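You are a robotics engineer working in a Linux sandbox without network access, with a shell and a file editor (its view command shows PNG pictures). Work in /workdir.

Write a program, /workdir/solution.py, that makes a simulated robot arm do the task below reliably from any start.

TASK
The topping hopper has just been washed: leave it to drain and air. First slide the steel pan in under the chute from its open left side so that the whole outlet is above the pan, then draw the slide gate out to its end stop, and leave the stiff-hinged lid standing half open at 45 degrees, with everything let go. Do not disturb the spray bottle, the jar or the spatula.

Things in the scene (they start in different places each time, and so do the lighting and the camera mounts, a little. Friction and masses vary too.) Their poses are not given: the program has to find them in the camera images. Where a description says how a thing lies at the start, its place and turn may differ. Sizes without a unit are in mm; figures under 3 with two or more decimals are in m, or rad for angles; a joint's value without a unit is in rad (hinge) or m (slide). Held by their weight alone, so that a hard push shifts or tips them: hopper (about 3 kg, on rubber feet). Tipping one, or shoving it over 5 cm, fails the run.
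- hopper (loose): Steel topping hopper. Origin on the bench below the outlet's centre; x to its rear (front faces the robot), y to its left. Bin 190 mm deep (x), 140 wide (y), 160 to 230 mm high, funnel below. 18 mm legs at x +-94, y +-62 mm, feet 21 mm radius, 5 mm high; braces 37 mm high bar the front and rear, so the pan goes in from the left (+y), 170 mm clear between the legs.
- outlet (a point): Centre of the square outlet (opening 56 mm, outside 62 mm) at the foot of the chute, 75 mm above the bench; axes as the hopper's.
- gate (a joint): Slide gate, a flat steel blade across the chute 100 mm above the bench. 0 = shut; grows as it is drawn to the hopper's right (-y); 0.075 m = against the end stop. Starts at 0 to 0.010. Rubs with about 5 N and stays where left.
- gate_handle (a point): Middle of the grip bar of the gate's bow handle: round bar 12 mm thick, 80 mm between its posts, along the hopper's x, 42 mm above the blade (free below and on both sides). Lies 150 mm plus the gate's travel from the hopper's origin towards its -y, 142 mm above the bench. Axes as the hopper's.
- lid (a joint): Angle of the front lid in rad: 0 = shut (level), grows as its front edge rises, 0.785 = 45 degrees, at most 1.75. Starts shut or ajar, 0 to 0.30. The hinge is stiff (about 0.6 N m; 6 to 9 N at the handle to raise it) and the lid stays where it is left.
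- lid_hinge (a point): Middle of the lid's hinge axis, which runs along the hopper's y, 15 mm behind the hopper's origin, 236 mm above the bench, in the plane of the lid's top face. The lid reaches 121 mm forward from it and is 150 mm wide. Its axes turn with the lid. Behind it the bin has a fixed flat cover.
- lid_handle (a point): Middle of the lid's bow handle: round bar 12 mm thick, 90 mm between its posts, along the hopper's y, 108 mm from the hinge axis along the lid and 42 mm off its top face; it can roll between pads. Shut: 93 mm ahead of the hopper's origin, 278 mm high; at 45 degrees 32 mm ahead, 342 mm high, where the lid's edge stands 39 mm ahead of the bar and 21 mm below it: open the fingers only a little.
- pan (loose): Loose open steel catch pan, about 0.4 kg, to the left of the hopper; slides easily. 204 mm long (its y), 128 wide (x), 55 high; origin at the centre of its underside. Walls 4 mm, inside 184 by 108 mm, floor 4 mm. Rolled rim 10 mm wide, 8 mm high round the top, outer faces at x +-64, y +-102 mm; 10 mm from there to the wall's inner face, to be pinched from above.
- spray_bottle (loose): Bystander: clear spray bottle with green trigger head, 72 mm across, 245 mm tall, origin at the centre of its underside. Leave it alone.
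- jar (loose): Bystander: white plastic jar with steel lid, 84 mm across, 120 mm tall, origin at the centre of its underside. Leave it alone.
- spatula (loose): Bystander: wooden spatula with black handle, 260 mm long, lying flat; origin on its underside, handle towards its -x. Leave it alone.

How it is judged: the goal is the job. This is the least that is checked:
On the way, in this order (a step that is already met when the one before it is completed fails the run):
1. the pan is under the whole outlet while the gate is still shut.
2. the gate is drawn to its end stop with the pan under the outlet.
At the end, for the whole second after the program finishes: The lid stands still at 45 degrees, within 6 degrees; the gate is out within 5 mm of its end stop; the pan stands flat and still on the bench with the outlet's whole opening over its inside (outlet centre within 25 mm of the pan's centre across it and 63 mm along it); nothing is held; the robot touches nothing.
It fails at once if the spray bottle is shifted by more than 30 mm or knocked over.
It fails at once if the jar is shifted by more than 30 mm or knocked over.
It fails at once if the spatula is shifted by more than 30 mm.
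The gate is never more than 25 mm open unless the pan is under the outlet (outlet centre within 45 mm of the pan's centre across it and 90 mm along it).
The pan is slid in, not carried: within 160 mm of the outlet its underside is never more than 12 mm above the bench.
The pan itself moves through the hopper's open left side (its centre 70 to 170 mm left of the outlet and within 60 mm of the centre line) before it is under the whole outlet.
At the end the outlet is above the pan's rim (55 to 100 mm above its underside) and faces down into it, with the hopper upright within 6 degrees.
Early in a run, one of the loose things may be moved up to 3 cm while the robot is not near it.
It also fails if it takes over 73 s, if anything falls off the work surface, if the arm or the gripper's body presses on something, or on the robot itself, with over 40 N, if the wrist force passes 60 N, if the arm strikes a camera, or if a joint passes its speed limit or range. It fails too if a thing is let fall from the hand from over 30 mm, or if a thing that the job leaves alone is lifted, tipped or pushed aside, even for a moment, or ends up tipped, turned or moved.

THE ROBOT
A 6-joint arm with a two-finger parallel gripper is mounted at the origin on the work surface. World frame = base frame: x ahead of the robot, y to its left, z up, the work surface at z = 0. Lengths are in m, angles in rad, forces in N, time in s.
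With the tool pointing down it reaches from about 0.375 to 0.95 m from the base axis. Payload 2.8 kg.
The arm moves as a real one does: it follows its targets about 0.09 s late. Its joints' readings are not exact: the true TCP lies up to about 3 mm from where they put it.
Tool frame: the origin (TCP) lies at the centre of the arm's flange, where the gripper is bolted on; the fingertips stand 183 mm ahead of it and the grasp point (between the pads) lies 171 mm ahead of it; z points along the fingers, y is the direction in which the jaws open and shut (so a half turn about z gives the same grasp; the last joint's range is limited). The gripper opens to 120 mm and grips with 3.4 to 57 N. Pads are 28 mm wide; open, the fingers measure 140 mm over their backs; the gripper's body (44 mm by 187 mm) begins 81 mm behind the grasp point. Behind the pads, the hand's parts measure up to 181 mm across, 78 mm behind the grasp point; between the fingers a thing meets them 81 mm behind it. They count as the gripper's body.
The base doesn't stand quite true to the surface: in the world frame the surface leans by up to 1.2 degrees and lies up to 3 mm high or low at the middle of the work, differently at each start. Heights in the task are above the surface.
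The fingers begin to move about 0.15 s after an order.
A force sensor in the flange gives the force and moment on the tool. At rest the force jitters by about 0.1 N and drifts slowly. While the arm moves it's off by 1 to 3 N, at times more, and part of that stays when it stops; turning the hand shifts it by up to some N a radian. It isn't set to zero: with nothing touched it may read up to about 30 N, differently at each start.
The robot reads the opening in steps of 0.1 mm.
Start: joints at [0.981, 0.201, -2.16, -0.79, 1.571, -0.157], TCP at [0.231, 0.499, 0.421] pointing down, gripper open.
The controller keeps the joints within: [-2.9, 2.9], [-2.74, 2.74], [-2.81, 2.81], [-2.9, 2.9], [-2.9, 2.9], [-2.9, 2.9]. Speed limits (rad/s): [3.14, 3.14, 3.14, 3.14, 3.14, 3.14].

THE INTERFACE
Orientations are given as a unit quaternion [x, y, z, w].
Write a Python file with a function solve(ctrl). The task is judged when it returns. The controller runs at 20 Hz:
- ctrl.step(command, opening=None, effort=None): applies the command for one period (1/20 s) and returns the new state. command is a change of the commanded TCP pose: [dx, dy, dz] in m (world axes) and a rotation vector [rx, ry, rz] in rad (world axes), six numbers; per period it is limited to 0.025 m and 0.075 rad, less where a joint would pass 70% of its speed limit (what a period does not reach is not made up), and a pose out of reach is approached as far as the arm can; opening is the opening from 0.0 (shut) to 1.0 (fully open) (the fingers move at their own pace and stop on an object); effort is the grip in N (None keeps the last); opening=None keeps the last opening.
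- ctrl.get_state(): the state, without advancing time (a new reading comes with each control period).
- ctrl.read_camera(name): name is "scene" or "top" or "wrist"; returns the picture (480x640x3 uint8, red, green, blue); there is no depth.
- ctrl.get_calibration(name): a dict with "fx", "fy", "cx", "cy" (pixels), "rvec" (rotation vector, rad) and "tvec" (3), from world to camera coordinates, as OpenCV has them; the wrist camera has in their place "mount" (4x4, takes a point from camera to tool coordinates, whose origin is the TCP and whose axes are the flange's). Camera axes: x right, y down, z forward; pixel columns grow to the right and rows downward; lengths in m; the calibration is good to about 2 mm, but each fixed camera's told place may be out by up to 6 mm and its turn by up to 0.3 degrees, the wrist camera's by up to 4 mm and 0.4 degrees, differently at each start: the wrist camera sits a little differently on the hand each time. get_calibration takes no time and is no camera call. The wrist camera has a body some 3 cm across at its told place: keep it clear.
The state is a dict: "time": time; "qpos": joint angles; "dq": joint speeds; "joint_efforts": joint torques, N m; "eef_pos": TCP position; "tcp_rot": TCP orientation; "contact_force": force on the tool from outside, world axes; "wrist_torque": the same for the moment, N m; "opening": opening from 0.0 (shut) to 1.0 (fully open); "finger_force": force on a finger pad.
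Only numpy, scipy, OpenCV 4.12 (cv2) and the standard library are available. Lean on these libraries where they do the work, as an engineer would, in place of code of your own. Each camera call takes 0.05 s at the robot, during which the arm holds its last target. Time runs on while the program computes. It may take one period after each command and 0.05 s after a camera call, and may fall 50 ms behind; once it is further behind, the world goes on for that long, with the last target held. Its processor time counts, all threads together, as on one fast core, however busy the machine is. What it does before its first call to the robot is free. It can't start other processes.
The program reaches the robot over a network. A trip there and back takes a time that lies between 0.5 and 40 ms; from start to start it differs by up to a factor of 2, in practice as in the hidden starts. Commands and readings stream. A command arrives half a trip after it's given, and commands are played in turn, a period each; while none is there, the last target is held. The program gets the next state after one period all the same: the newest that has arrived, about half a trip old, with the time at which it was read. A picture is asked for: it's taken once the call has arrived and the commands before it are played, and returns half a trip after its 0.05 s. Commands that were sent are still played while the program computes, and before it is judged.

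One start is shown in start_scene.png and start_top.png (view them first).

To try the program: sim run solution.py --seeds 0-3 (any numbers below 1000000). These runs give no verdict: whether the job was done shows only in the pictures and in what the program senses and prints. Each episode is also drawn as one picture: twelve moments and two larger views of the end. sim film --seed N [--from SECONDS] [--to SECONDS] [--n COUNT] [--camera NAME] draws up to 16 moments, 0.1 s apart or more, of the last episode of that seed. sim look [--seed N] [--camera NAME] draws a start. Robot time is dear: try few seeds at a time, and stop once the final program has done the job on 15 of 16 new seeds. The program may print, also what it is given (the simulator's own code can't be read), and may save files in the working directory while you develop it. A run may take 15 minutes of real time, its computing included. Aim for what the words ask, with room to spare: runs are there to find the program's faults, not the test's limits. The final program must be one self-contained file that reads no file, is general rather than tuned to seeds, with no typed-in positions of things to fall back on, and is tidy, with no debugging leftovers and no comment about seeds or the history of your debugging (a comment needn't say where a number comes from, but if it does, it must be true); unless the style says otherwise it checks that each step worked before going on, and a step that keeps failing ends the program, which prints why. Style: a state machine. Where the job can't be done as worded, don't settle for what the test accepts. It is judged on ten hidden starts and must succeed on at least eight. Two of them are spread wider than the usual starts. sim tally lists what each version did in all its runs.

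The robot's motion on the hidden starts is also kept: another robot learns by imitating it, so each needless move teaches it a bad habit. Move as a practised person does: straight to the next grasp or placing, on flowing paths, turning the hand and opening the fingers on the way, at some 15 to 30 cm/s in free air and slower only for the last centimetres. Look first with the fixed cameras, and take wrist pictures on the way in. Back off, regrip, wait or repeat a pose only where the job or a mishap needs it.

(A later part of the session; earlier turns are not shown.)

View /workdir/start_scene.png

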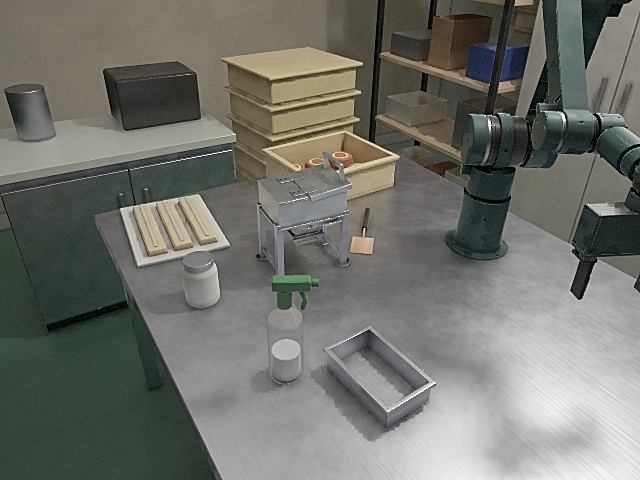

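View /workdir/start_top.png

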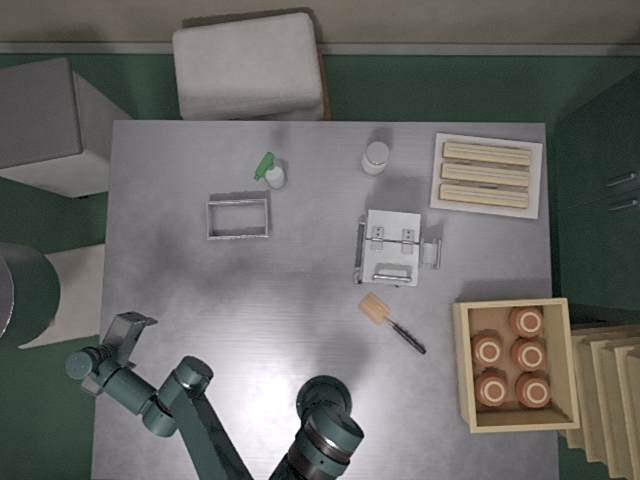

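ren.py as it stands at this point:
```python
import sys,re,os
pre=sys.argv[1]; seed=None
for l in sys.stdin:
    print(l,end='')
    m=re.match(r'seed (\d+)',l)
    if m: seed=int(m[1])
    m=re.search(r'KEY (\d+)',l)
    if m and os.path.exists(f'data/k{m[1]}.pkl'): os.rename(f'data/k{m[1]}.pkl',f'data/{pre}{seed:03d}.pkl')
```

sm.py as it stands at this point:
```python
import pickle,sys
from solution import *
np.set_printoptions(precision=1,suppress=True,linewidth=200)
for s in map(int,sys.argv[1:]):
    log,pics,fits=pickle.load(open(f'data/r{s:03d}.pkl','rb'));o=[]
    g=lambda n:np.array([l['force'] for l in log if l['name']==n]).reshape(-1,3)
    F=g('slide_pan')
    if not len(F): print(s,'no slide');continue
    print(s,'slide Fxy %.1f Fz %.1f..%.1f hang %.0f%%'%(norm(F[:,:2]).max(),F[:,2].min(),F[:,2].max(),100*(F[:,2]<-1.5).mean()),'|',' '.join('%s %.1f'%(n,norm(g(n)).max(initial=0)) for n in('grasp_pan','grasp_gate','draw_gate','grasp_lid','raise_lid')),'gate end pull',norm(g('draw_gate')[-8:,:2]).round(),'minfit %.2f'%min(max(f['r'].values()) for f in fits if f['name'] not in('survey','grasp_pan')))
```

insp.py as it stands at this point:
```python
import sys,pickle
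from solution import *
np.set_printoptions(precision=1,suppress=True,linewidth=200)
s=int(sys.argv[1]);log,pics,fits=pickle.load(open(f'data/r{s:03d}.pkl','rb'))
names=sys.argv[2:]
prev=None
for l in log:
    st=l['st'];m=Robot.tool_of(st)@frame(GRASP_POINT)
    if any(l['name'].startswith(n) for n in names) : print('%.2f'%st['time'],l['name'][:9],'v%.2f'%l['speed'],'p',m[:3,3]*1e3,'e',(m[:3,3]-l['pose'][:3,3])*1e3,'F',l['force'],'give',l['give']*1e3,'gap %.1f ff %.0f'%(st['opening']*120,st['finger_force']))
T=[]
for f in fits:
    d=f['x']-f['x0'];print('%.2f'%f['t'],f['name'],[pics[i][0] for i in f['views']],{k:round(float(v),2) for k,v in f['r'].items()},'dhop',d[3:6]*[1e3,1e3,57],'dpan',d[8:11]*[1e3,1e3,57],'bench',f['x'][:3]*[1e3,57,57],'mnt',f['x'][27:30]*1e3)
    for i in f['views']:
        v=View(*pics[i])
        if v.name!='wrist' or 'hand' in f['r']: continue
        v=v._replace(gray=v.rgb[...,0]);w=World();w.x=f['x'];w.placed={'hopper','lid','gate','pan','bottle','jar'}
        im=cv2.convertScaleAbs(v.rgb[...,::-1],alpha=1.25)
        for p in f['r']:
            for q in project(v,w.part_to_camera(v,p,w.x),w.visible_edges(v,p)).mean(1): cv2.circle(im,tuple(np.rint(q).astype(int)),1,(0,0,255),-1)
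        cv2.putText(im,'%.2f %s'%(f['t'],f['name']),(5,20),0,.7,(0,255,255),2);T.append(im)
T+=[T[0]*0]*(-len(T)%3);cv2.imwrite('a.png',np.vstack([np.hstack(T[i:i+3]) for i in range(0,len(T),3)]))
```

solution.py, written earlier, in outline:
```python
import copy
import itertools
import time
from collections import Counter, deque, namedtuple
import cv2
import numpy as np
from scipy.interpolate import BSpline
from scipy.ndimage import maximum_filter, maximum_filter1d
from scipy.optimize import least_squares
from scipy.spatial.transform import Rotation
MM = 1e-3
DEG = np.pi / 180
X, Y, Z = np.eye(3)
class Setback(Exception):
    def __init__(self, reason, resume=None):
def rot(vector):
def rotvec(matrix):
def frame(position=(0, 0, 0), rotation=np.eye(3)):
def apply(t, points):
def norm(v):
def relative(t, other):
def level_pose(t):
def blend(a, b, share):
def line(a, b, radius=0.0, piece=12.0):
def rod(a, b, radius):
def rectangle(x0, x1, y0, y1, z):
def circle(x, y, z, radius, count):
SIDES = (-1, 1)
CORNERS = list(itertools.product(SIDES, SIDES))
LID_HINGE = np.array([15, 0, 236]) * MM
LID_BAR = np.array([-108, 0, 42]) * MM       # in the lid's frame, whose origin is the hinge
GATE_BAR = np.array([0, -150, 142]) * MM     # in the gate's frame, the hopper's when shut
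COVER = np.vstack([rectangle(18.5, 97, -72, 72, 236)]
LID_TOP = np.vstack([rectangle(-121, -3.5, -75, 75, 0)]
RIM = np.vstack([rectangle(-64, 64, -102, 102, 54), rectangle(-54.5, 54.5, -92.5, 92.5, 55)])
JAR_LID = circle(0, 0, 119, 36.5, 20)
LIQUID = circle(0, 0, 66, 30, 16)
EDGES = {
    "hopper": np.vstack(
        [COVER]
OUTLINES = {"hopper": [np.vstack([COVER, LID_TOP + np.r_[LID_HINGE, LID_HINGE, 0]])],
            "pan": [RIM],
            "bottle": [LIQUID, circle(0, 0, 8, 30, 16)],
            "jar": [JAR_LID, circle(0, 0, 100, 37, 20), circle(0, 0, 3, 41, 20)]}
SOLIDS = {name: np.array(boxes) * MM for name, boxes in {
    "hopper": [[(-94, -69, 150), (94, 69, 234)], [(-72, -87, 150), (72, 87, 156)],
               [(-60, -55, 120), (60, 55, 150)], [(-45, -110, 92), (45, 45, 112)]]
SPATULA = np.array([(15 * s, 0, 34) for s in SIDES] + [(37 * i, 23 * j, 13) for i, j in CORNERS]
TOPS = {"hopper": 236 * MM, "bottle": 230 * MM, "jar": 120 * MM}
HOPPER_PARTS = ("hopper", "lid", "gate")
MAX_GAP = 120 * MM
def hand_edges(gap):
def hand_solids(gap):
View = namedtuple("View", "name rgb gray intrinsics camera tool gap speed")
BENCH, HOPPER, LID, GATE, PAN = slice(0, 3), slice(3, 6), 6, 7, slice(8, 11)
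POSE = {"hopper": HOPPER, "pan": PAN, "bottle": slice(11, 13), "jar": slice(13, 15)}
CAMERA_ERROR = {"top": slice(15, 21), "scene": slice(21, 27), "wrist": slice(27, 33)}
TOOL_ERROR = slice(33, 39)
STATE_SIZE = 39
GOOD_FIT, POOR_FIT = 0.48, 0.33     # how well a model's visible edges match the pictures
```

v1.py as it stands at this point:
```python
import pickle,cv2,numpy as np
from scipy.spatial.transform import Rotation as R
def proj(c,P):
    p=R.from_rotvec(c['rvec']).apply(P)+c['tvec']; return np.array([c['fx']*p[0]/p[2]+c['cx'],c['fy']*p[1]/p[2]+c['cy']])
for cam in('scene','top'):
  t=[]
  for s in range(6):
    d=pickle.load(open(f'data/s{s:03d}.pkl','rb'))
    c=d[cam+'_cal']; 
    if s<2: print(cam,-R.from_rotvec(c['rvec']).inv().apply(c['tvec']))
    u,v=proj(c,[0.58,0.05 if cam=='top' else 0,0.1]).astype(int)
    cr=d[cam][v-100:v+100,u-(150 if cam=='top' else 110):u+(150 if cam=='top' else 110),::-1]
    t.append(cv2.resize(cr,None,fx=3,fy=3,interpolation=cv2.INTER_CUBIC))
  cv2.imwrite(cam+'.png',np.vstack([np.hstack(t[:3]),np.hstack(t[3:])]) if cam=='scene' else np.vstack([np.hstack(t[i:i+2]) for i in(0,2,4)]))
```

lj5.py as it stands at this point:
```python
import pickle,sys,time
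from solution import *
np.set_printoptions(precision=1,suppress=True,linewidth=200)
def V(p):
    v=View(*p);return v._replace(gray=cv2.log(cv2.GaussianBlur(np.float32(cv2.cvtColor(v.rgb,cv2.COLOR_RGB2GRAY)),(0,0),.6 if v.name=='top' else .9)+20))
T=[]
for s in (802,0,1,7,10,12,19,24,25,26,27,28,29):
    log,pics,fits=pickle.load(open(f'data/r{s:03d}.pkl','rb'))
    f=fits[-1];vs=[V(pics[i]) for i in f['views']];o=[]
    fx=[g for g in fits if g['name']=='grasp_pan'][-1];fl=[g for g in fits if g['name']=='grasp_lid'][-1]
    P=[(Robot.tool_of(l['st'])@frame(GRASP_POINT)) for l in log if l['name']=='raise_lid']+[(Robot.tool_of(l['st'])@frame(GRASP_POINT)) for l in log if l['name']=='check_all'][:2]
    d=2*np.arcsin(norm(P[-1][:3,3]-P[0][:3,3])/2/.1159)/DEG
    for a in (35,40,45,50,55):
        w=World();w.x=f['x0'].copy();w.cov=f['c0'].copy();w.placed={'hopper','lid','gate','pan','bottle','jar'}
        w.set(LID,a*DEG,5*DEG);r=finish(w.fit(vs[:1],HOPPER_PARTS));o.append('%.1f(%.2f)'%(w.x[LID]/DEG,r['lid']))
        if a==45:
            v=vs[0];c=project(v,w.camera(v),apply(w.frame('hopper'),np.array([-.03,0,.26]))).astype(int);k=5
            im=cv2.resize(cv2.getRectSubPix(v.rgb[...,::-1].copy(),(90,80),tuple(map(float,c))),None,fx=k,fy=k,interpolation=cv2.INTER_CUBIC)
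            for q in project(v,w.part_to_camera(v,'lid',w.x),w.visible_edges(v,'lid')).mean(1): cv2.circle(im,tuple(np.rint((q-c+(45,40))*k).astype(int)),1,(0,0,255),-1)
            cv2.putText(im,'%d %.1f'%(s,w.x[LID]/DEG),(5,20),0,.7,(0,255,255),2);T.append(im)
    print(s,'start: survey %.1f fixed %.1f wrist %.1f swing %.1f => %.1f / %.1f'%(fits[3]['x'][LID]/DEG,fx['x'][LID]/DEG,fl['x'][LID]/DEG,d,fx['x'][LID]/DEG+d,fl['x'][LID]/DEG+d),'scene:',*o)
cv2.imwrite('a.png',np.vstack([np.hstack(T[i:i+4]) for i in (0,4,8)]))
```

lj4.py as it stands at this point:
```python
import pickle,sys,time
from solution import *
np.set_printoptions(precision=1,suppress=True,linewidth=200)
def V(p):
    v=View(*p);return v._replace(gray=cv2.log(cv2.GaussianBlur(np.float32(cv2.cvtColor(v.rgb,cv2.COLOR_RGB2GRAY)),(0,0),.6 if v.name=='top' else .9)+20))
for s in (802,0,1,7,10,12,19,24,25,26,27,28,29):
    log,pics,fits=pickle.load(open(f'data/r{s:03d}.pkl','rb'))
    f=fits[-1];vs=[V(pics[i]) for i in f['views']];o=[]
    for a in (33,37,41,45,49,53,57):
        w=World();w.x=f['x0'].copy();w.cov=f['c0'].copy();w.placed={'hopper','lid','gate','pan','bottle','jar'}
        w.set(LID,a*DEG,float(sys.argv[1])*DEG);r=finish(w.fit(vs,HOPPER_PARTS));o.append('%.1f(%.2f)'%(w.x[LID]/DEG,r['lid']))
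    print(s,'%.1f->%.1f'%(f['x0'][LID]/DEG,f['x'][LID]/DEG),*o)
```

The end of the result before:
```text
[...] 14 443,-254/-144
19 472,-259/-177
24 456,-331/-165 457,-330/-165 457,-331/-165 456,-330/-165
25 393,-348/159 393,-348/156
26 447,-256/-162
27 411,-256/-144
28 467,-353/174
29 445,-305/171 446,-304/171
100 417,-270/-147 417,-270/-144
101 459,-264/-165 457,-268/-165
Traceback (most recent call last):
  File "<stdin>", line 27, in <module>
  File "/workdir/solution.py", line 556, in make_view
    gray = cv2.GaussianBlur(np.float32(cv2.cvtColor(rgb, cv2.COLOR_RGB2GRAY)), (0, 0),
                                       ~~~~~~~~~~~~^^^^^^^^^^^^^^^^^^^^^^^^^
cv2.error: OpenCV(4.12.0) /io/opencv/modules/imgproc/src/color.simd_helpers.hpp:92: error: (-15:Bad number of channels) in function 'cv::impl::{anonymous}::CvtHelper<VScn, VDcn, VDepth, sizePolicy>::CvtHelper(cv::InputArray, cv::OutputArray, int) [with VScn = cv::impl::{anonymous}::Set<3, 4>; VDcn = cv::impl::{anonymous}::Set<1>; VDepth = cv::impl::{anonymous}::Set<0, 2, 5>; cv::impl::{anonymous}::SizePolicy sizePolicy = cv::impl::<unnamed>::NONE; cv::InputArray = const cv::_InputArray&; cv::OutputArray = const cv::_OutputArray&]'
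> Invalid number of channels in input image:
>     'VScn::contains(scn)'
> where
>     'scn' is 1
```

```bash
cd /workdir && OPENBLAS_NUM_THREADS=1 python3 - <<'E'
import pickle
from solution import *
X=np.load('X.npy');T=[]
for s in range(24):
    d=pickle.load(open(f'data/s{s:03d}.pkl','rb'));v=make_view('top',d['top'],d['top_cal']);w=World();w.x=X[s];w.find_spatula(v);k=2
    if not len(w.spatula): T.append(np.zeros((200,200,3),np.uint8));continue
    px=project(v,w.camera(v),np.c_[w.spatula[:,:2],np.full(10,.005)]);c=px[6]
    im=cv2.resize(cv2.getRectSubPix(v.rgb[...,::-1].copy(),(100,100),tuple(c)),None,fx=k,fy=k)
    for q,r in zip(px,w.spatula[:,2]): cv2.circle(im,tuple(np.rint((q-c+50)*k).astype(int)),int(r/.0029*k),(0,0,255))
    cv2.putText(im,str(s),(2,14),0,.5,(0,255,255));T.append(im)
cv2.imwrite('a.png',np.vstack([np.hstack(T[i:i+8]) for i in (0,8,16)]))
E
sim run dev.py --seeds 100 2>&1 | python3 ren.py r; OPENBLAS_NUM_THREADS=1 python3 sm.py 100; sim tally | tail -3
```

View /workdir/a.png

```text
seed 100: ran (28.8 s, 2.23 s of it while the program computed)
  peaks (forces smoothed over 0.04 s; joint_speed as a share of its limit): {'wrist_N': 23.53, 'joint_speed': 0.51}
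  printed:
       0.00 survey     hop [0. 0.] 0.0 z0.0 lid 8.6 gate 5.0 pan [0. 0. 0.] by [0. 0. 0. 0.] gap 120.0
       0.88 reach_leg  hop [ 611.3 -184.4] -29.3 z0.1 lid 12.2 gate 4.0 pan [-283.   342.3   45.5] by [-15.  352.8  59.2 175.2] gap 120.0
       4.12 turn_hopper hop [ 611.8 -183.9] -29.5 z-0.2 lid 12.2 gate 4.1 pan [-284.1  340.9   45.7] by [-16.2 352.1  58.7 174.9] gap 0.5
       7.54 grasp_pan  hop [ 593.9 -204.6] -18.2 z0.7 lid 12.6 gate 4.4 pan [-201.1  416.8   34.4] by [ 63.5 375.6 102.3 187.2] gap 0.5
      11.23 slide_pan  hop [ 595.9 -203.1] -17.9 z1.9 lid 12.2 gate 4.6 pan [-216.9  421.1   33.4] by [ 66.2 375.8 104.  187. ] gap 10.7
      14.81 grasp_gate hop [ 595.9 -203.1] -17.9 z1.9 lid 12.2 gate 4.6 pan [ 1.3 25.1 -1.6] by [ 66.2 375.8 104.  187. ] gap 10.7
      19.99 draw_gate  hop [ 592.1 -201.7] -18.1 z-0.5 lid 13.5 gate -2.4 pan [ 6.2 23.8 -0.8] by [ 68.5 376.1 107.  187.5] gap 11.4
      21.34 grasp_lid  hop [ 592.1 -201.7] -18.1 z-0.5 lid 13.5 gate 71.3 pan [ 6.2 23.8 -0.8] by [ 68.5 376.1 107.  187.5] gap 11.4
      25.12 raise_lid  hop [ 591.9 -199.1] -18.2 z-0.6 lid 13.1 gate 75.2 pan [ 7.2 21.4 -0.7] by [ 68.7 373.8 107.6 185.2] gap 11.3
      26.42 check_lid  hop [ 591.9 -199.1] -18.2 z-0.6 lid 44.1 gate 75.2 pan [ 7.2 21.4 -0.7] by [ 68.7 373.8 107.6 185.2] gap 11.3
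    Done: pan 2 mm across and 22 mm along from the outlet, gate at 75.2 mm, lid at 42.9 degrees.
    KEY 13442017
seed 100 drawn, picture: /workdir/pics/film_59_100.png
1 run
100 slide Fxy 3.6 Fz -4.6..16.6 hang 16% | grasp_pan 5.7 grasp_gate 5.9 draw_gate 9.7 grasp_lid 10.3 raise_lid 11.8 gate end pull [ 7.  7.  6.  5.  5.  7.  9. 10.] minfit 0.23
version 16, fault.py: 1 runs, on seeds 101; peak wrist force 20 N, highest fall 0 mm, largest shift of a thing to be left alone 0 mm
version 17, dev.py: 1 runs, on seeds 100; peak wrist force 24 N, highest fall 0 mm, largest shift of a thing to be left alone 0 mm
The program as it stands hasn't run.
```

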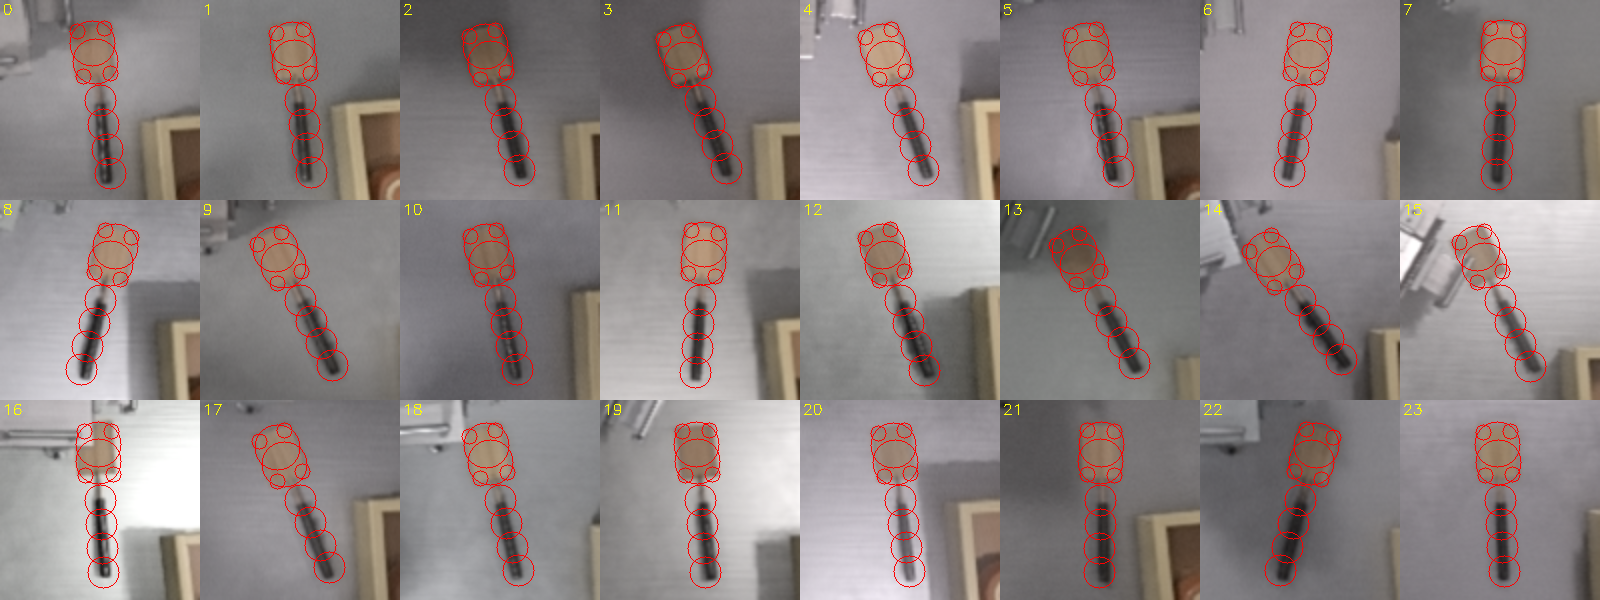

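```bash
cd /workdir && awk 'length>120' solution.py | wc -l; md5sum solution.py; sim run solution.py --seeds 200-203
```

```text
0
865d1fbfc9bfaffd9fbd0a08a71f8a96  solution.py
seed 200: ran (21.08 s, 0.78 s of it while the program computed)
  peaks (forces smoothed over 0.04 s; joint_speed as a share of its limit): {'wrist_N': 25.86, 'joint_speed': 0.41}
  printed:
    Done: pan 1 mm across and 23 mm along from the outlet, gate at 75.6 mm, lid at 43.8 degrees.
seed 201: ran (20.32 s, 0.6 s of it while the program computed)
  peaks (forces smoothed over 0.04 s; joint_speed as a share of its limit): {'wrist_N': 10.77, 'joint_speed': 0.52}
  printed:
    Done: pan 2 mm across and 25 mm along from the outlet, gate at 76.4 mm, lid at 44.9 degrees.
seed 202: ran (19.12 s, 1.82 s of it while the program computed)
  peaks (forces smoothed over 0.04 s; joint_speed as a share of its limit): {'wrist_N': 25.33, 'joint_speed': 0.45}
  printed:
    3.6 s, grasp_pan: the hand touched something on its way to the pan
    14.5 s, grasp_gate: the hand touched something on its way to the gate
    16.0 s, grasp_gate: the hand touched something on its way to the gate
    17.6 s, grasp_gate: the hand touched something on its way to the gate
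    Stopped, the job is not done: the hand touched something on its way to the gate
seed 203: ran (20.91 s, 0.7 s of it while the program computed)
  peaks (forces smoothed over 0.04 s; joint_speed as a share of its limit): {'wrist_N': 21.06, 'joint_speed': 0.49}
  printed:
    Done: pan 3 mm across and 28 mm along from the outlet, gate at 74.5 mm, lid at 41.8 degrees.
seed 200 drawn, picture: /workdir/pics/film_63_200.png
seed 201 drawn, picture: /workdir/pics/film_63_201.png
seed 202 drawn, picture: /workdir/pics/film_63_202.png
seed 203 drawn, picture: /workdir/pics/film_63_203.png
4 run
```

```bash
cd /workdir && export OPENBLAS_NUM_THREADS=1; sim run dev.py --seeds 202 2>&1 | python3 ren.py r; python3 insp.py 202 | cut -c1-190
```

View /workdir/pics/film_63_202.png

```text
seed 202: ran (23.32 s, 1.06 s of it while the program computed)
  peaks (forces smoothed over 0.04 s; joint_speed as a share of its limit): {'wrist_N': 25.61, 'joint_speed': 0.49}
  printed:
       0.00 survey     hop [0. 0.] 0.0 z0.0 lid 8.6 gate 5.0 pan [0. 0. 0.] by [0. 0. 0. 0.] gap 120.0
       0.53 grasp_pan  hop [659.1  14.6] 0.5 z-1.1 lid 4.3 gate -1.2 pan [-148.9  233.5   13.3] by [  93.8  168.3  153.6 -138.6] gap 120.0
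    3.3 s, grasp_pan: the hand touched something on its way to the pan
       3.51 grasp_pan  hop [659.6  14.6] 0.5 z-0.7 lid 4.3 gate -2.4 pan [-149.7  232.7   12.8] by [  93.8  168.3  153.4 -139. ] gap 38.0
       5.95 slide_pan  hop [658.3  13.5] 0.5 z-0.5 lid 4.3 gate -2.9 pan [-169.2  243.1   12.3] by [  94.   168.6  153.4 -138.8] gap 10.8
       9.12 grasp_gate hop [658.3  13.5] 0.5 z-0.5 lid 4.3 gate -2.9 pan [ 1.5 24.9  0.1] by [  94.   168.6  153.4 -138.8] gap 10.8
      14.25 draw_gate  hop [656.7  15.3] 0.3 z-0.9 lid 4.2 gate -11.2 pan [ 3.3 22.6  0.5] by [  94.7  167.2  155.3 -139.9] gap 11.4
      15.55 grasp_lid  hop [656.7  15.3] 0.3 z-0.9 lid 4.2 gate 68.2 pan [ 3.3 22.6  0.5] by [  94.7  167.2  155.3 -139.9] gap 11.4
      19.33 raise_lid  hop [656.1  17.4] 0.2 z-1.3 lid 4.1 gate 74.8 pan [ 3.8 20.4  0.7] by [  95.   165.2  156.2 -141.7] gap 11.3
      20.93 check_lid  hop [656.1  17.4] 0.2 z-1.3 lid 44.3 gate 74.8 pan [ 3.8 20.4  0.7] by [  95.   165.2  156.2 -141.7] gap 11.3
    Done: pan 3 mm across and 21 mm along from the outlet, gate at 76.0 mm, lid at 43.8 degrees.
    KEY 13217798
seed 202 drawn, picture: /workdir/pics/film_64_202.png
1 run
0.17 survey ['top', 'scene'] {'hopper': 0.57, 'lid': 0.69, 'gate': 0.53} dhop [0.7 0.5 0.5] dpan [0. 0. 0.] bench [-0.2 -0.3  0.6] mnt [0. 0. 0.]
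0.17 survey ['top', 'scene'] {'pan': 0.54} dhop [ 0.8 -0.4 -0. ] dpan [-1.2  0.3 -1.2] bench [-0.7 -0.3  0.3] mnt [0. 0. 0.]
0.17 survey ['top', 'scene'] {'bottle': 0.57} dhop [-0.4  0.5 -0. ] dpan [-0.4  0.5 -0. ] bench [-0.7 -0.3  0.3] mnt [0. 0. 0.]
0.17 survey ['top', 'scene'] {'jar': 0.63} dhop [-0.  0. -0.] dpan [-0.1  0.  -0. ] bench [-0.6 -0.3  0.3] mnt [0. 0. 0.]
0.17 survey ['wrist'] {'hand': 0.73} dhop [0. 0. 0.] dpan [0. 0. 0.] bench [-0.6 -0.3  0.3] mnt [ 1.9 -2.2 -2.6]
1.59 grasp_pan ['wrist'] {'pan': 0.46} dhop [ 0.4 -0.1  0. ] dpan [ 1.7 -1.5 -0.2] bench [-0.7 -0.2  0.3] mnt [ 2.  -2.2 -2.6]
1.64 grasp_pan ['wrist'] {'pan': 0.39} dhop [0.1 0.2 0. ] dpan [12.1  4.1  2.4] bench [ 0.1 -0.3  0.4] mnt [ 2.2 -2.2 -2.5]
1.69 grasp_pan ['wrist'] {'pan': 0.32} dhop [0.1 0.2 0. ] dpan [10.8 -3.3  1.9] bench [ 2.  -0.2  0.4] mnt [ 2.4 -1.9 -2.4]
2.05 grasp_pan ['wrist'] {'pan': 0.49} dhop [0.1 0.2 0. ] dpan [-2.   0.7 -0.3] bench [-0.6 -0.2  0.4] mnt [ 2.  -2.2 -2.6]
2.15 grasp_pan ['wrist'] {'pan': 0.49} dhop [0.1 0.1 0. ] dpan [ 2.9 -1.6 -0.2] bench [-0.6 -0.2  0.4] mnt [ 2.  -2.2 -2.6]
2.20 grasp_pan ['wrist'] {'pan': 0.23} dhop [-0.1  0.1  0. ] dpan [10.8 -1.5  0.8] bench [-0.5 -0.2  0.4] mnt [ 2.1 -2.2 -2.6]
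3.32 grasp_pan ['top', 'scene'] {'hopper': 0.57, 'lid': 0.69, 'gate': 0.58} dhop [0. 0. 0.] dpan [-0.   0.1  0. ] bench [-0.5 -0.2  0.4] mnt [ 2.  -2.2 -2.6]
3.32 grasp_pan ['top', 'scene'] {'hopper': 0.57, 'lid': 0.69, 'gate': 0.57} dhop [ 0.  28.5  0. ] dpan [-0.  -0.3 -0. ] bench [-0.3 -0.2  0.3] mnt [ 2.  -2.2 -2.6]
3.32 grasp_pan ['top', 'scene'] {'bottle': 0.57} dhop [-0.  0. -0.] dpan [-0. -0. -0.] bench [-0.5 -0.2  0.4] mnt [ 2.  -2.2 -2.6]
3.32 grasp_pan ['top', 'scene'] {'bottle': 0.34} dhop [-0.   0.3  0. ] dpan [-0.  0.  0.] bench [-0.5 -0.2  0.4] mnt [ 2.  -2.1 -2.6]
3.32 grasp_pan ['top', 'scene'] {'jar': 0.62} dhop [-0.  -0.1 -0. ] dpan [ 0. -0.  0.] bench [-0.5 -0.2  0.4] mnt [ 2.  -2.2 -2.6]
3.32 grasp_pan ['top', 'scene'] {'jar': 0.33} dhop [ 0.4 -0.2  0. ] dpan [ 0. -0.  0.] bench [-0.5 -0.2  0.4] mnt [ 2.  -2.2 -2.6]
3.67 grasp_pan ['wrist'] {'pan': 0.47} dhop [ 0.3 -0.1  0. ] dpan [-19.7   8.5  -0.5] bench [-1.  -0.1  0.4] mnt [ 2.2 -2.1 -2.5]
3.77 grasp_pan ['wrist'] {'pan': 0.47} dhop [ 0.3 -0.1  0. ] dpan [ 1.1 -3.3 -0.5] bench [-0.9 -0.1  0.4] mnt [ 2.1 -2.1 -2.6]
3.82 grasp_pan ['wrist'] {'pan': 0.24} dhop [-0.1  0.  -0. ] dpan [8.8 2.4 2.4] bench [ 0.1 -0.2  0.4] mnt [ 2.1 -2.2 -2.6]
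4.17 grasp_pan ['wrist'] {'pan': 0.49} dhop [ 0.1 -0.   0. ] dpan [-0.6 -0.6 -0.1] bench [-1.  -0.1  0.4] mnt [ 2.2 -2.1 -2.5]
4.22 grasp_pan ['wrist'] {'pan': 0.3} dhop [-0. -0. -0.] dpan [-0.5 -3.8  2.4] bench [-1.1 -0.1  0.4] mnt [ 2.2 -2.1 -2.6]
5.66 grasp_pan ['top', 'scene'] {'hopper': 0.57, 'lid': 0.69, 'gate': 0.57} dhop [ 0.  -0.2  0. ] dpan [0. 0. 0.] bench [-1.  -0.1  0.4] mnt [ 2.2 -2.1 -2.5]
5.66 grasp_pan ['top', 'scene'] {'hopper': 0.57, 'lid': 0.69, 'gate': 0.56} dhop [ 0.  28.6  0.1] dpan [0. 0. 0.] bench [-0.7 -0.1  0.3] mnt [ 2.2 -2.2 -2.6]
5.66 grasp_pan ['top', 'scene'] {'bottle': 0.57} dhop [-0.  0. -0.] dpan [0. 0. 0.] bench [-1.  -0.1  0.4] mnt [ 2.2 -2.1 -2.5]
5.66 grasp_pan ['top', 'scene'] {'bottle': 0.33} dhop [-0.1  0.3  0. ] dpan [0. 0. 0.] bench [-1.  -0.1  0.4] mnt [ 2.2 -2.1 -2.5]
5.66 grasp_pan ['top', 'scene'] {'jar': 0.62} dhop [-0. -0. -0.] dpan [0. 0. 0.] bench [-1.  -0.1  0.4] mnt [ 2.2 -2.1 -2.5]
5.66 grasp_pan ['top', 'scene'] {'jar': 0.34} dhop [-0.  0. -0.] dpan [0. 0. 0.] bench [-1.  -0.1  0.4] mnt [ 2.2 -2.1 -2.5]
5.66 grasp_pan ['top', 'scene', 'wrist'] {'pan': 0.57} dhop [-1.6 -0.9 -0. ] dpan [0.2 1.3 0.2] bench [-0.4 -0.1  0.4] mnt [ 2.3 -2.1 -2.5]
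9.98 grasp_gate ['wrist'] {'pan': 0.51, 'hopper': 0.46} dhop [-0.7  0.6 -0.1] dpan [ 0.5 -0.7  0.2] bench [-0.1 -0.1  0.3] mnt [ 2.3 -2.1 -2.5]
12.59 grasp_gate ['wrist'] {'hopper': 0.54, 'lid': 0.69, 'gate': 0.49} dhop [-0.5  1.1 -0.2] dpan [-0.2  0.2 -0. ] bench [-0.4 -0.1  0.3] mnt [ 2.4 -2.1 -2.5]
12.64 grasp_gate ['wrist'] {'hopper': 0.39, 'lid': 0.34, 'gate': 0.28} dhop [ 1.1 -2.4  0.7] dpan [ 0.  -0.1 -0. ] bench [ 0.9 -0.1  0.3] mnt [ 2.5 -2.2 -2.5]
13.05 grasp_gate ['wrist'] {'hopper': 0.55, 'lid': 0.7, 'gate': 0.36} dhop [-0.4  0.   0.1] dpan [-0.   0.1  0. ] bench [-0.8 -0.1  0.3] mnt [ 2.3 -2.  -2.5]
13.15 grasp_gate ['wrist'] {'hopper': 0.39, 'lid': 0.38, 'gate': 0.3} dhop [  3.4 -12.3  -2. ] dpan [-0.  0. -0.] bench [-1.  -0.1  0.3] mnt [ 2.4 -2.1 -2.5]
16.37 grasp_lid ['wrist'] {'hopper': 0.51, 'lid': 0.0, 'gate': 0.6} dhop [-0.2  0.1 -0.3] dpan [-0.  0.  0.] bench [-0.4 -0.1  0.3] mnt [ 2.3 -2.  -2.5]
17.68 grasp_lid ['wrist'] {'hopper': 0.53, 'lid': 0.59, 'gate': 0.57} dhop [-0.6  1.   0.2] dpan [ 0. -0.  0.] bench [-0.6 -0.1  0.3] mnt [ 2.2 -2.  -2.5]
18.08 grasp_lid ['wrist'] {'hopper': 0.55, 'lid': 0.62, 'gate': 0.0} dhop [ 0.2  1.1 -0.1] dpan [0. 0. 0.] bench [-1.2 -0.1  0.3] mnt [ 2.2 -2.  -2.5]
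21.95 check_lid ['scene'] {'hopper': 0.52, 'lid': 0.63, 'gate': 0.78} dhop [ 0.5 -0.4 -0. ] dpan [ 0.  0. -0.] bench [-0.8 -0.1  0.3] mnt [ 2.2 -2.  -2.5]
```

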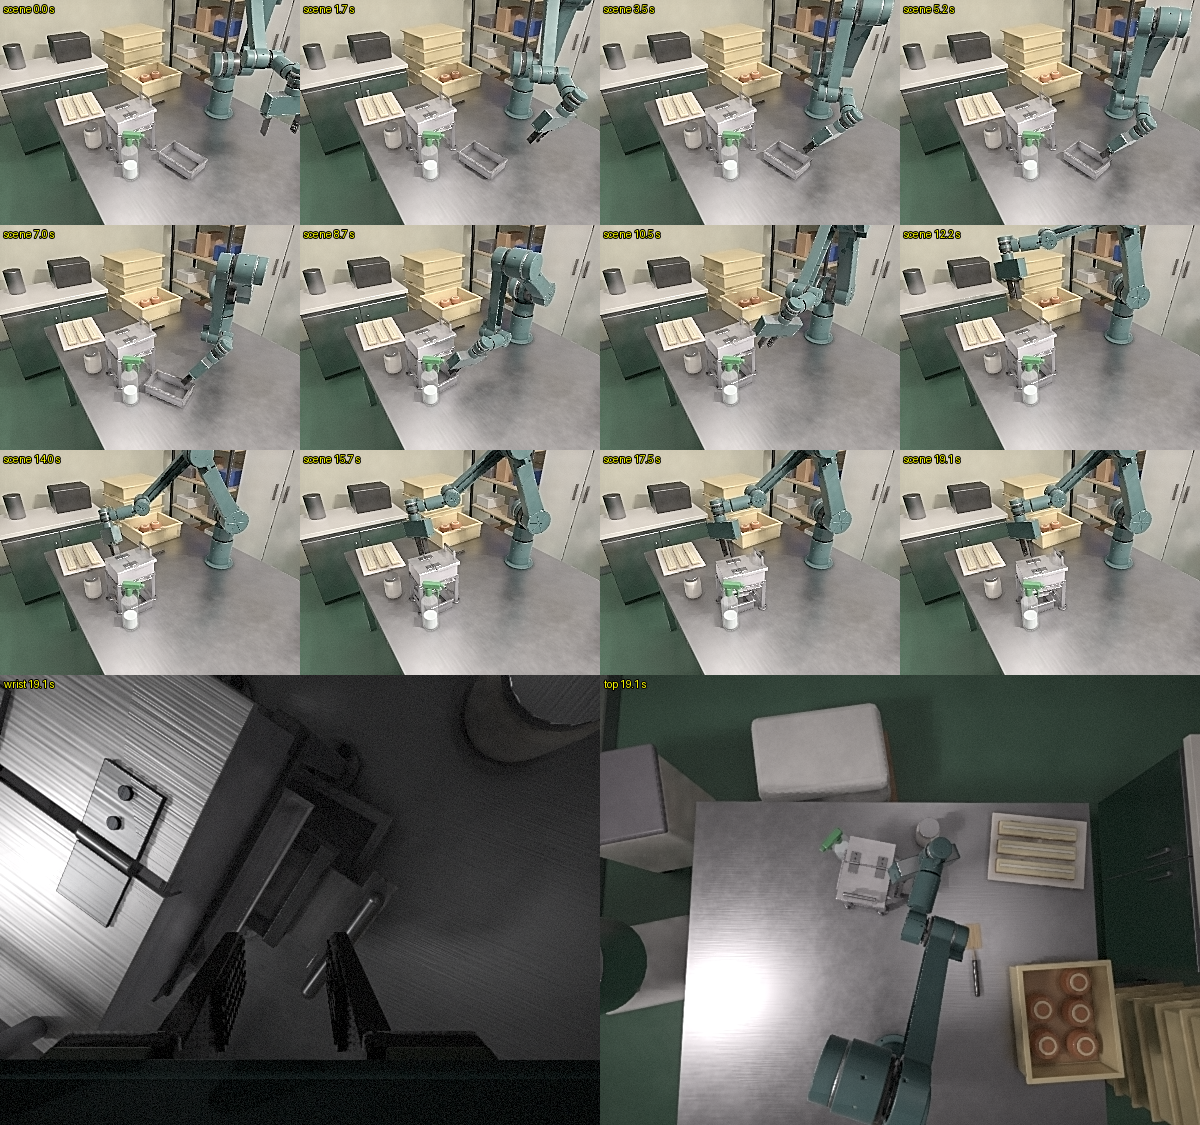

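```bash
cd /workdir && export OPENBLAS_NUM_THREADS=1; cat > gv.py <<'E'
import pickle,sys,glob
from solution import *
np.set_printoptions(precision=1,suppress=True,linewidth=200)
T=[]
for fn in sorted(glob.glob('data/r*.pkl')):
    s=int(fn[6:9])
    if s>800: continue
    log,pics,fits=pickle.load(open(fn,'rb'))
    D=[l for l in log if l['name']=='draw_gate']
    if not D: continue
    P=[(Robot.tool_of(l['st'])@frame(GRASP_POINT))[:3,3] for l in D];F={}
    for f in fits:
        if f['name']=='grasp_gate' and 'gate' in f['r']: F.setdefault(f['views'][0],f)
    fx=[f for f in fits if f['name']=='grasp_pan'][-1]
    print(s,'by travel %.1f'%(75-norm(P[-1]-P[0])*1e3),'survey %.1f fixed %.1f wrist'%(fits[3]['x'][7]*1e3,fx['x'][7]*1e3),['%.1f(%.2f)'%(f['x'][7]*1e3,f['r']['gate']) for f in F.values()],'F at close %.0f'%max(norm(l['force']) for l in log if l['name']=='grasp_gate'))
    if s in (202,100,12):
        for i,f in F.items():
            v=View(*pics[i]);v=v._replace(gray=v.rgb[...,0]);w=World();w.x=f['x'];w.placed={'hopper','lid','gate','pan','bottle','jar'}
            im=np.uint8(255*(v.rgb[...,::-1]/255)**.55)
            for p in f['r']:
                for q in project(v,w.part_to_camera(v,p,w.x),w.visible_edges(v,p)).mean(1): cv2.circle(im,tuple(np.rint(q).astype(int)),1,(0,255,0) if p=='gate' else (0,0,255),-1)
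            cv2.putText(im,'%d %.1f'%(s,f['x'][7]*1e3),(5,20),0,.7,(0,255,255),2);T.append(im)
cv2.imwrite('a.png',np.vstack([np.hstack(T[0::2]),np.hstack(T[1::2])]))
E
python3 gv.py; python3 insp.py 202 grasp_pan >/dev/null; python3 gv.py >/dev/null; python3 - <<'E'
import pickle
from solution import *
np.set_printoptions(precision=0,suppress=True)
log,pics,fits=pickle.load(open('data/r202.pkl','rb'))
for l in log:
    if 1.8<l['st']['time']<2.9: print('%.2f'%l['st']['time'],(Robot.tool_of(l['st'])@frame(GRASP_POINT))[:3,3]*1e3,l['force'],end=' | ')
E
sim film --seed 202 --from 1.9 --to 2.6 --n 8 --camera wrist
```

View /workdir/a.png

```text
0 by travel 10.4 survey 8.5 fixed 9.0 wrist ['9.6(0.50)', '9.6(0.53)'] F at close 8
1 by travel 0.4 survey 3.4 fixed 3.0 wrist ['-0.6(0.54)', '-0.9(0.42)'] F at close 7
2 by travel 6.9 survey 6.1 fixed 6.0 wrist ['7.4(0.38)', '6.3(0.37)'] F at close 7
7 by travel 3.6 survey 4.2 fixed 4.4 wrist ['2.8(0.65)', '1.5(0.44)'] F at close 6
10 by travel 9.6 survey 7.9 fixed 9.1 wrist ['10.0(0.61)', '9.3(0.55)'] F at close 6
12 by travel 8.4 survey 3.6 fixed 3.2 wrist ['8.2(0.56)', '8.4(0.49)'] F at close 7
14 by travel 5.7 survey 3.8 fixed 3.3 wrist ['2.1(0.35)', '5.6(0.43)'] F at close 8
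19 by travel 8.2 survey 5.9 fixed 6.0 wrist ['10.0(0.52)', '8.3(0.42)'] F at close 6
24 by travel 8.3 survey 6.0 fixed 6.9 wrist ['7.7(0.42)', '7.6(0.60)'] F at close 6
25 by travel 2.1 survey 3.2 fixed 3.0 wrist ['2.3(0.60)', '2.1(0.51)'] F at close 7
26 by travel 6.0 survey 5.0 fixed 4.8 wrist ['4.3(0.46)', '3.0(0.53)'] F at close 10
27 by travel 9.1 survey 1.2 fixed 0.9 wrist ['9.0(0.52)', '8.6(0.62)'] F at close 7
28 by travel 7.7 survey 2.5 fixed 3.2 wrist ['7.2(0.52)', '7.3(0.45)'] F at close 7
29 by travel 3.7 survey 3.6 fixed 3.3 wrist ['4.1(0.40)', '3.2(0.32)'] F at close 12
100 by travel 1.5 survey 4.0 fixed 4.6 wrist ['2.3(0.48)', '-2.4(0.52)'] F at close 6
101 by travel 2.0 survey 5.1 fixed 5.1 wrist ['2.9(0.58)', '1.6(0.42)'] F at close 8
202 by travel -3.0 survey -1.2 fixed -2.9 wrist ['-10.8(0.49)', '-11.2(0.36)'] F at close 10
1.84 [396. 346. 143.] [-0.  0. -0.] | 1.89 [401. 341. 138.] [ 1. -1.  1.] | 2.00 [407. 331. 125.] [ 0. -1. -1.] | 2.05 [409. 331. 124.] [ 1. -1. -2.] | 2.10 [413. 330. 122.] [-2.  1.  1.] | 2.15 [415. 326. 116.] [1. 1. 2.] | 2.20 [417. 323. 110.] [-0. -0.  1.] | 2.25 [420. 320. 105.] [ 0. -0. -1.] | 2.30 [422. 318. 100.] [ 0. -0.  0.] | 2.35 [423. 315.  96.] [-0.  2. -1.] | 2.40 [425. 313.  92.] [1. 0. 0.] | 2.45 [426. 311.  88.] [-1.  0. -1.] | 2.50 [427. 309.  84.] [ 0. -1. -0.] | 2.55 [429. 307.  81.] [-0. -0.  1.] | 2.60 [432. 306.  81.] [-6.  3. 10.] | 2.65 [435. 304.  81.] [-3.  2. 17.] | 2.70 [436. 303.  81.] [-4.  2. 27.] | 2.75 [435. 304.  81.] [ 2. -1. 17.] | 2.80 [433. 305.  82.] [ 2. -2.  5.] | 2.85 [431. 306.  84.] [-0.  0.  0.] | picture: /workdir/pics/part_12_202.png
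```

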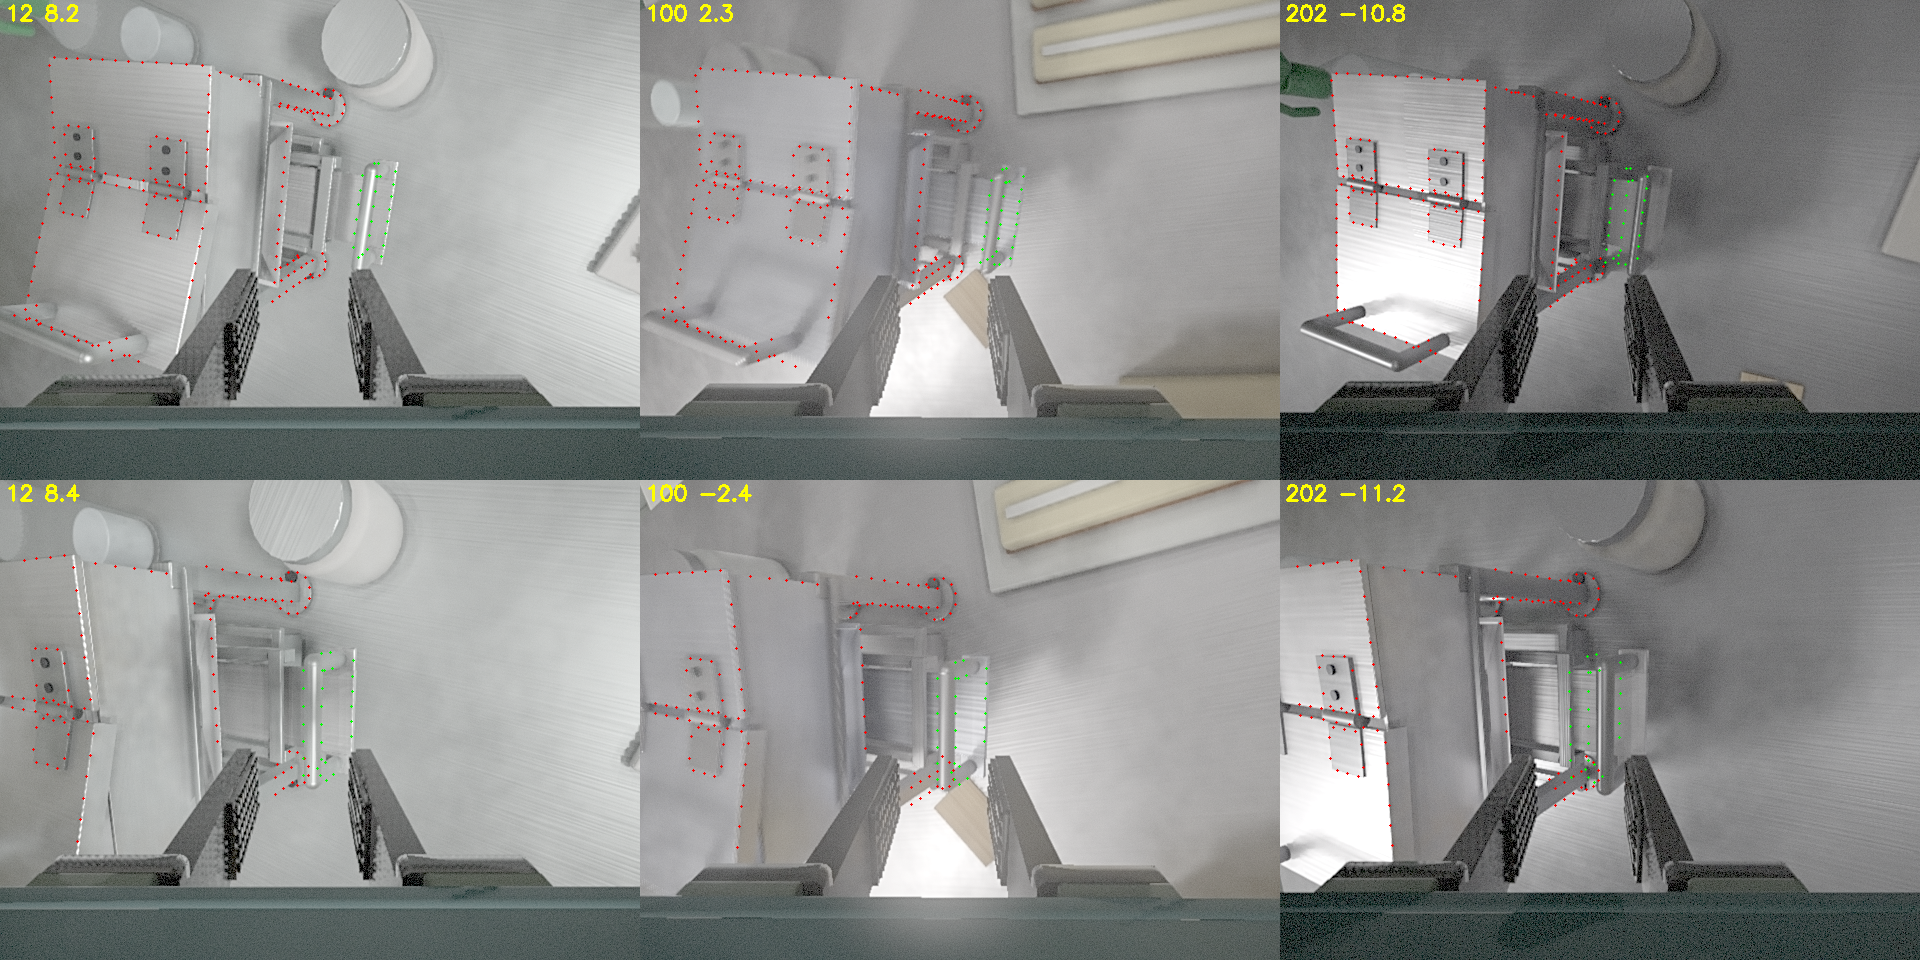

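View /workdir/pics/part_12_202.png

```bash
cd /workdir && OPENBLAS_NUM_THREADS=1 python3 - <<'E'
import pickle,glob
from solution import *
np.set_printoptions(precision=2,suppress=True,linewidth=200)
def V(p):
    v=View(*p);return v._replace(gray=cv2.log(cv2.GaussianBlur(np.float32(cv2.cvtColor(v.rgb,cv2.COLOR_RGB2GRAY)),(0,0),.9)+20))
for fn in sorted(glob.glob('data/r*.pkl')):
    s=int(fn[6:9])
    if s>800: continue
    log,pics,fits=pickle.load(open(fn,'rb'));o=[]
    for n in('grasp_pan','grasp_gate','grasp_lid'):
        L=[l for l in log if l['name']==n and l['speed']>0][8:]
        o.append(max([norm(l['force']) for l in L],default=0))
    B={};G={}
    for f in fits:
        if f['name']=='grasp_pan' and len(f['views'])==1: B.setdefault(f['views'][0],[]).append(f)
        if f['name']=='grasp_gate' and 'gate' in f['r']: G.setdefault(f['views'][0],f)
    b=[max(v,key=lambda f:f['r']['pan']) for v in B.values()];prev=fits[3]['x'];mv=[]
    for f in b: mv.append(round(norm(f['x'][8:10]-prev[8:10])*1e3));prev=f['x']
    g=[]
    for i,f in G.items():
        w=World();w.x=f['x0'].copy();w.cov=f['c0'].copy();w.placed={'hopper','lid','gate','pan','bottle','jar'};w.set(GATE,5*MM,3.5*MM);r=finish(w.fit([V(pics[i])],HOPPER_PARTS));g.append('%.1f(%.2f) was %.1f'%(w.x[7]*1e3,r['gate'],f['x'][7]*1e3))
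    print(s,'F',np.array(o).round(1),'pan fits',np.array([f['r']['pan'] for f in b]),'moved',mv,'gate',*g)
E
```

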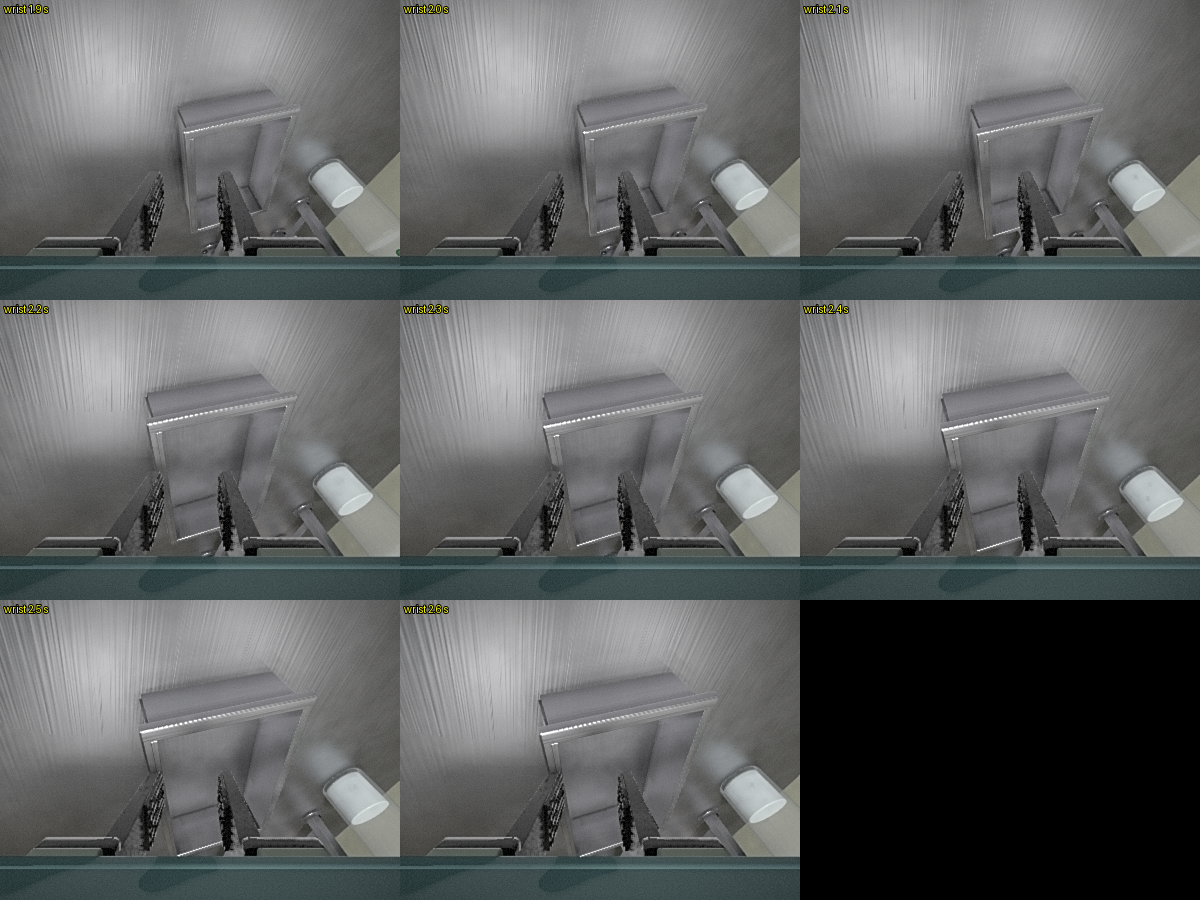

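```text
0 F [3.5 7.8 6.8] pan fits [0.4  0.49] moved [3, 2] gate 9.1(0.50) was 9.6 8.0(0.44) was 9.6
1 F [5.5 6.8 7.7] pan fits [0.42 0.44] moved [8, 2] gate -0.6(0.54) was -0.6 0.2(0.43) was -0.9
2 F [4.1 6.3 8.1] pan fits [0.41 0.48 0.5 ] moved [8, 19, 3] gate 5.9(0.37) was 7.4 -1.0(0.32) was 6.3
7 F [4.3 6.3 6.4] pan fits [0.55 0.52] moved [11, 1] gate 2.7(0.65) was 2.8 1.6(0.44) was 1.5
10 F [5.  5.6 7.8] pan fits [0.48 0.46] moved [4, 15] gate 9.8(0.61) was 10.0 9.0(0.55) was 9.3
12 F [3.9 6.5 6.5] pan fits [0.63 0.62] moved [6, 1] gate 8.4(0.55) was 8.2 8.0(0.49) was 8.4
14 F [3.6 8.3 5.8] pan fits [0.61 0.62 0.55] moved [14, 7, 3] gate 2.2(0.35) was 2.1 6.4(0.43) was 5.6
19 F [4.8 5.8 5.6] pan fits [0.49 0.59] moved [19, 3] gate 9.6(0.50) was 10.0 4.5(0.42) was 8.3
24 F [4.4 6.1 5.7] pan fits [0.46 0.49 0.52 0.49] moved [8, 4, 2, 4] gate 5.5(0.48) was 7.7 7.4(0.60) was 7.6
25 F [4.5 6.6 6.5] pan fits [0.71 0.66] moved [7, 1] gate 2.4(0.61) was 2.3 2.0(0.49) was 2.1
26 F [4.5 6.8 6.3] pan fits [0.36 0.42] moved [12, 2] gate 7.0(0.50) was 4.3 2.8(0.53) was 3.0
27 F [4.6 6.6 5.4] pan fits [0.53 0.55] moved [1, 1] gate 9.5(0.53) was 9.0 8.2(0.62) was 8.6
28 F [6.5 6.8 7.3] pan fits [0.59 0.59] moved [5, 5] gate 7.3(0.51) was 7.2 7.2(0.46) was 7.3
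29 F [4.  6.5 6.9] pan fits [0.38 0.43] moved [12, 4] gate 4.2(0.40) was 4.1 1.2(0.33) was 3.2
100 F [5.7 5.9 7.5] pan fits [0.48 0.37] moved [3, 13] gate -1.6(0.47) was 2.3 -2.6(0.52) was -2.4
101 F [3.5 7.7 6.3] pan fits [0.61 0.66] moved [6, 4] gate 2.8(0.58) was 2.9 3.1(0.34) was 1.6
202 F [27.5  8.9  6.8] pan fits [0.46 0.49 0.47 0.49] moved [2, 3, 20, 1] gate 8.9(0.52) was -10.8 7.7(0.55) was -11.2
```

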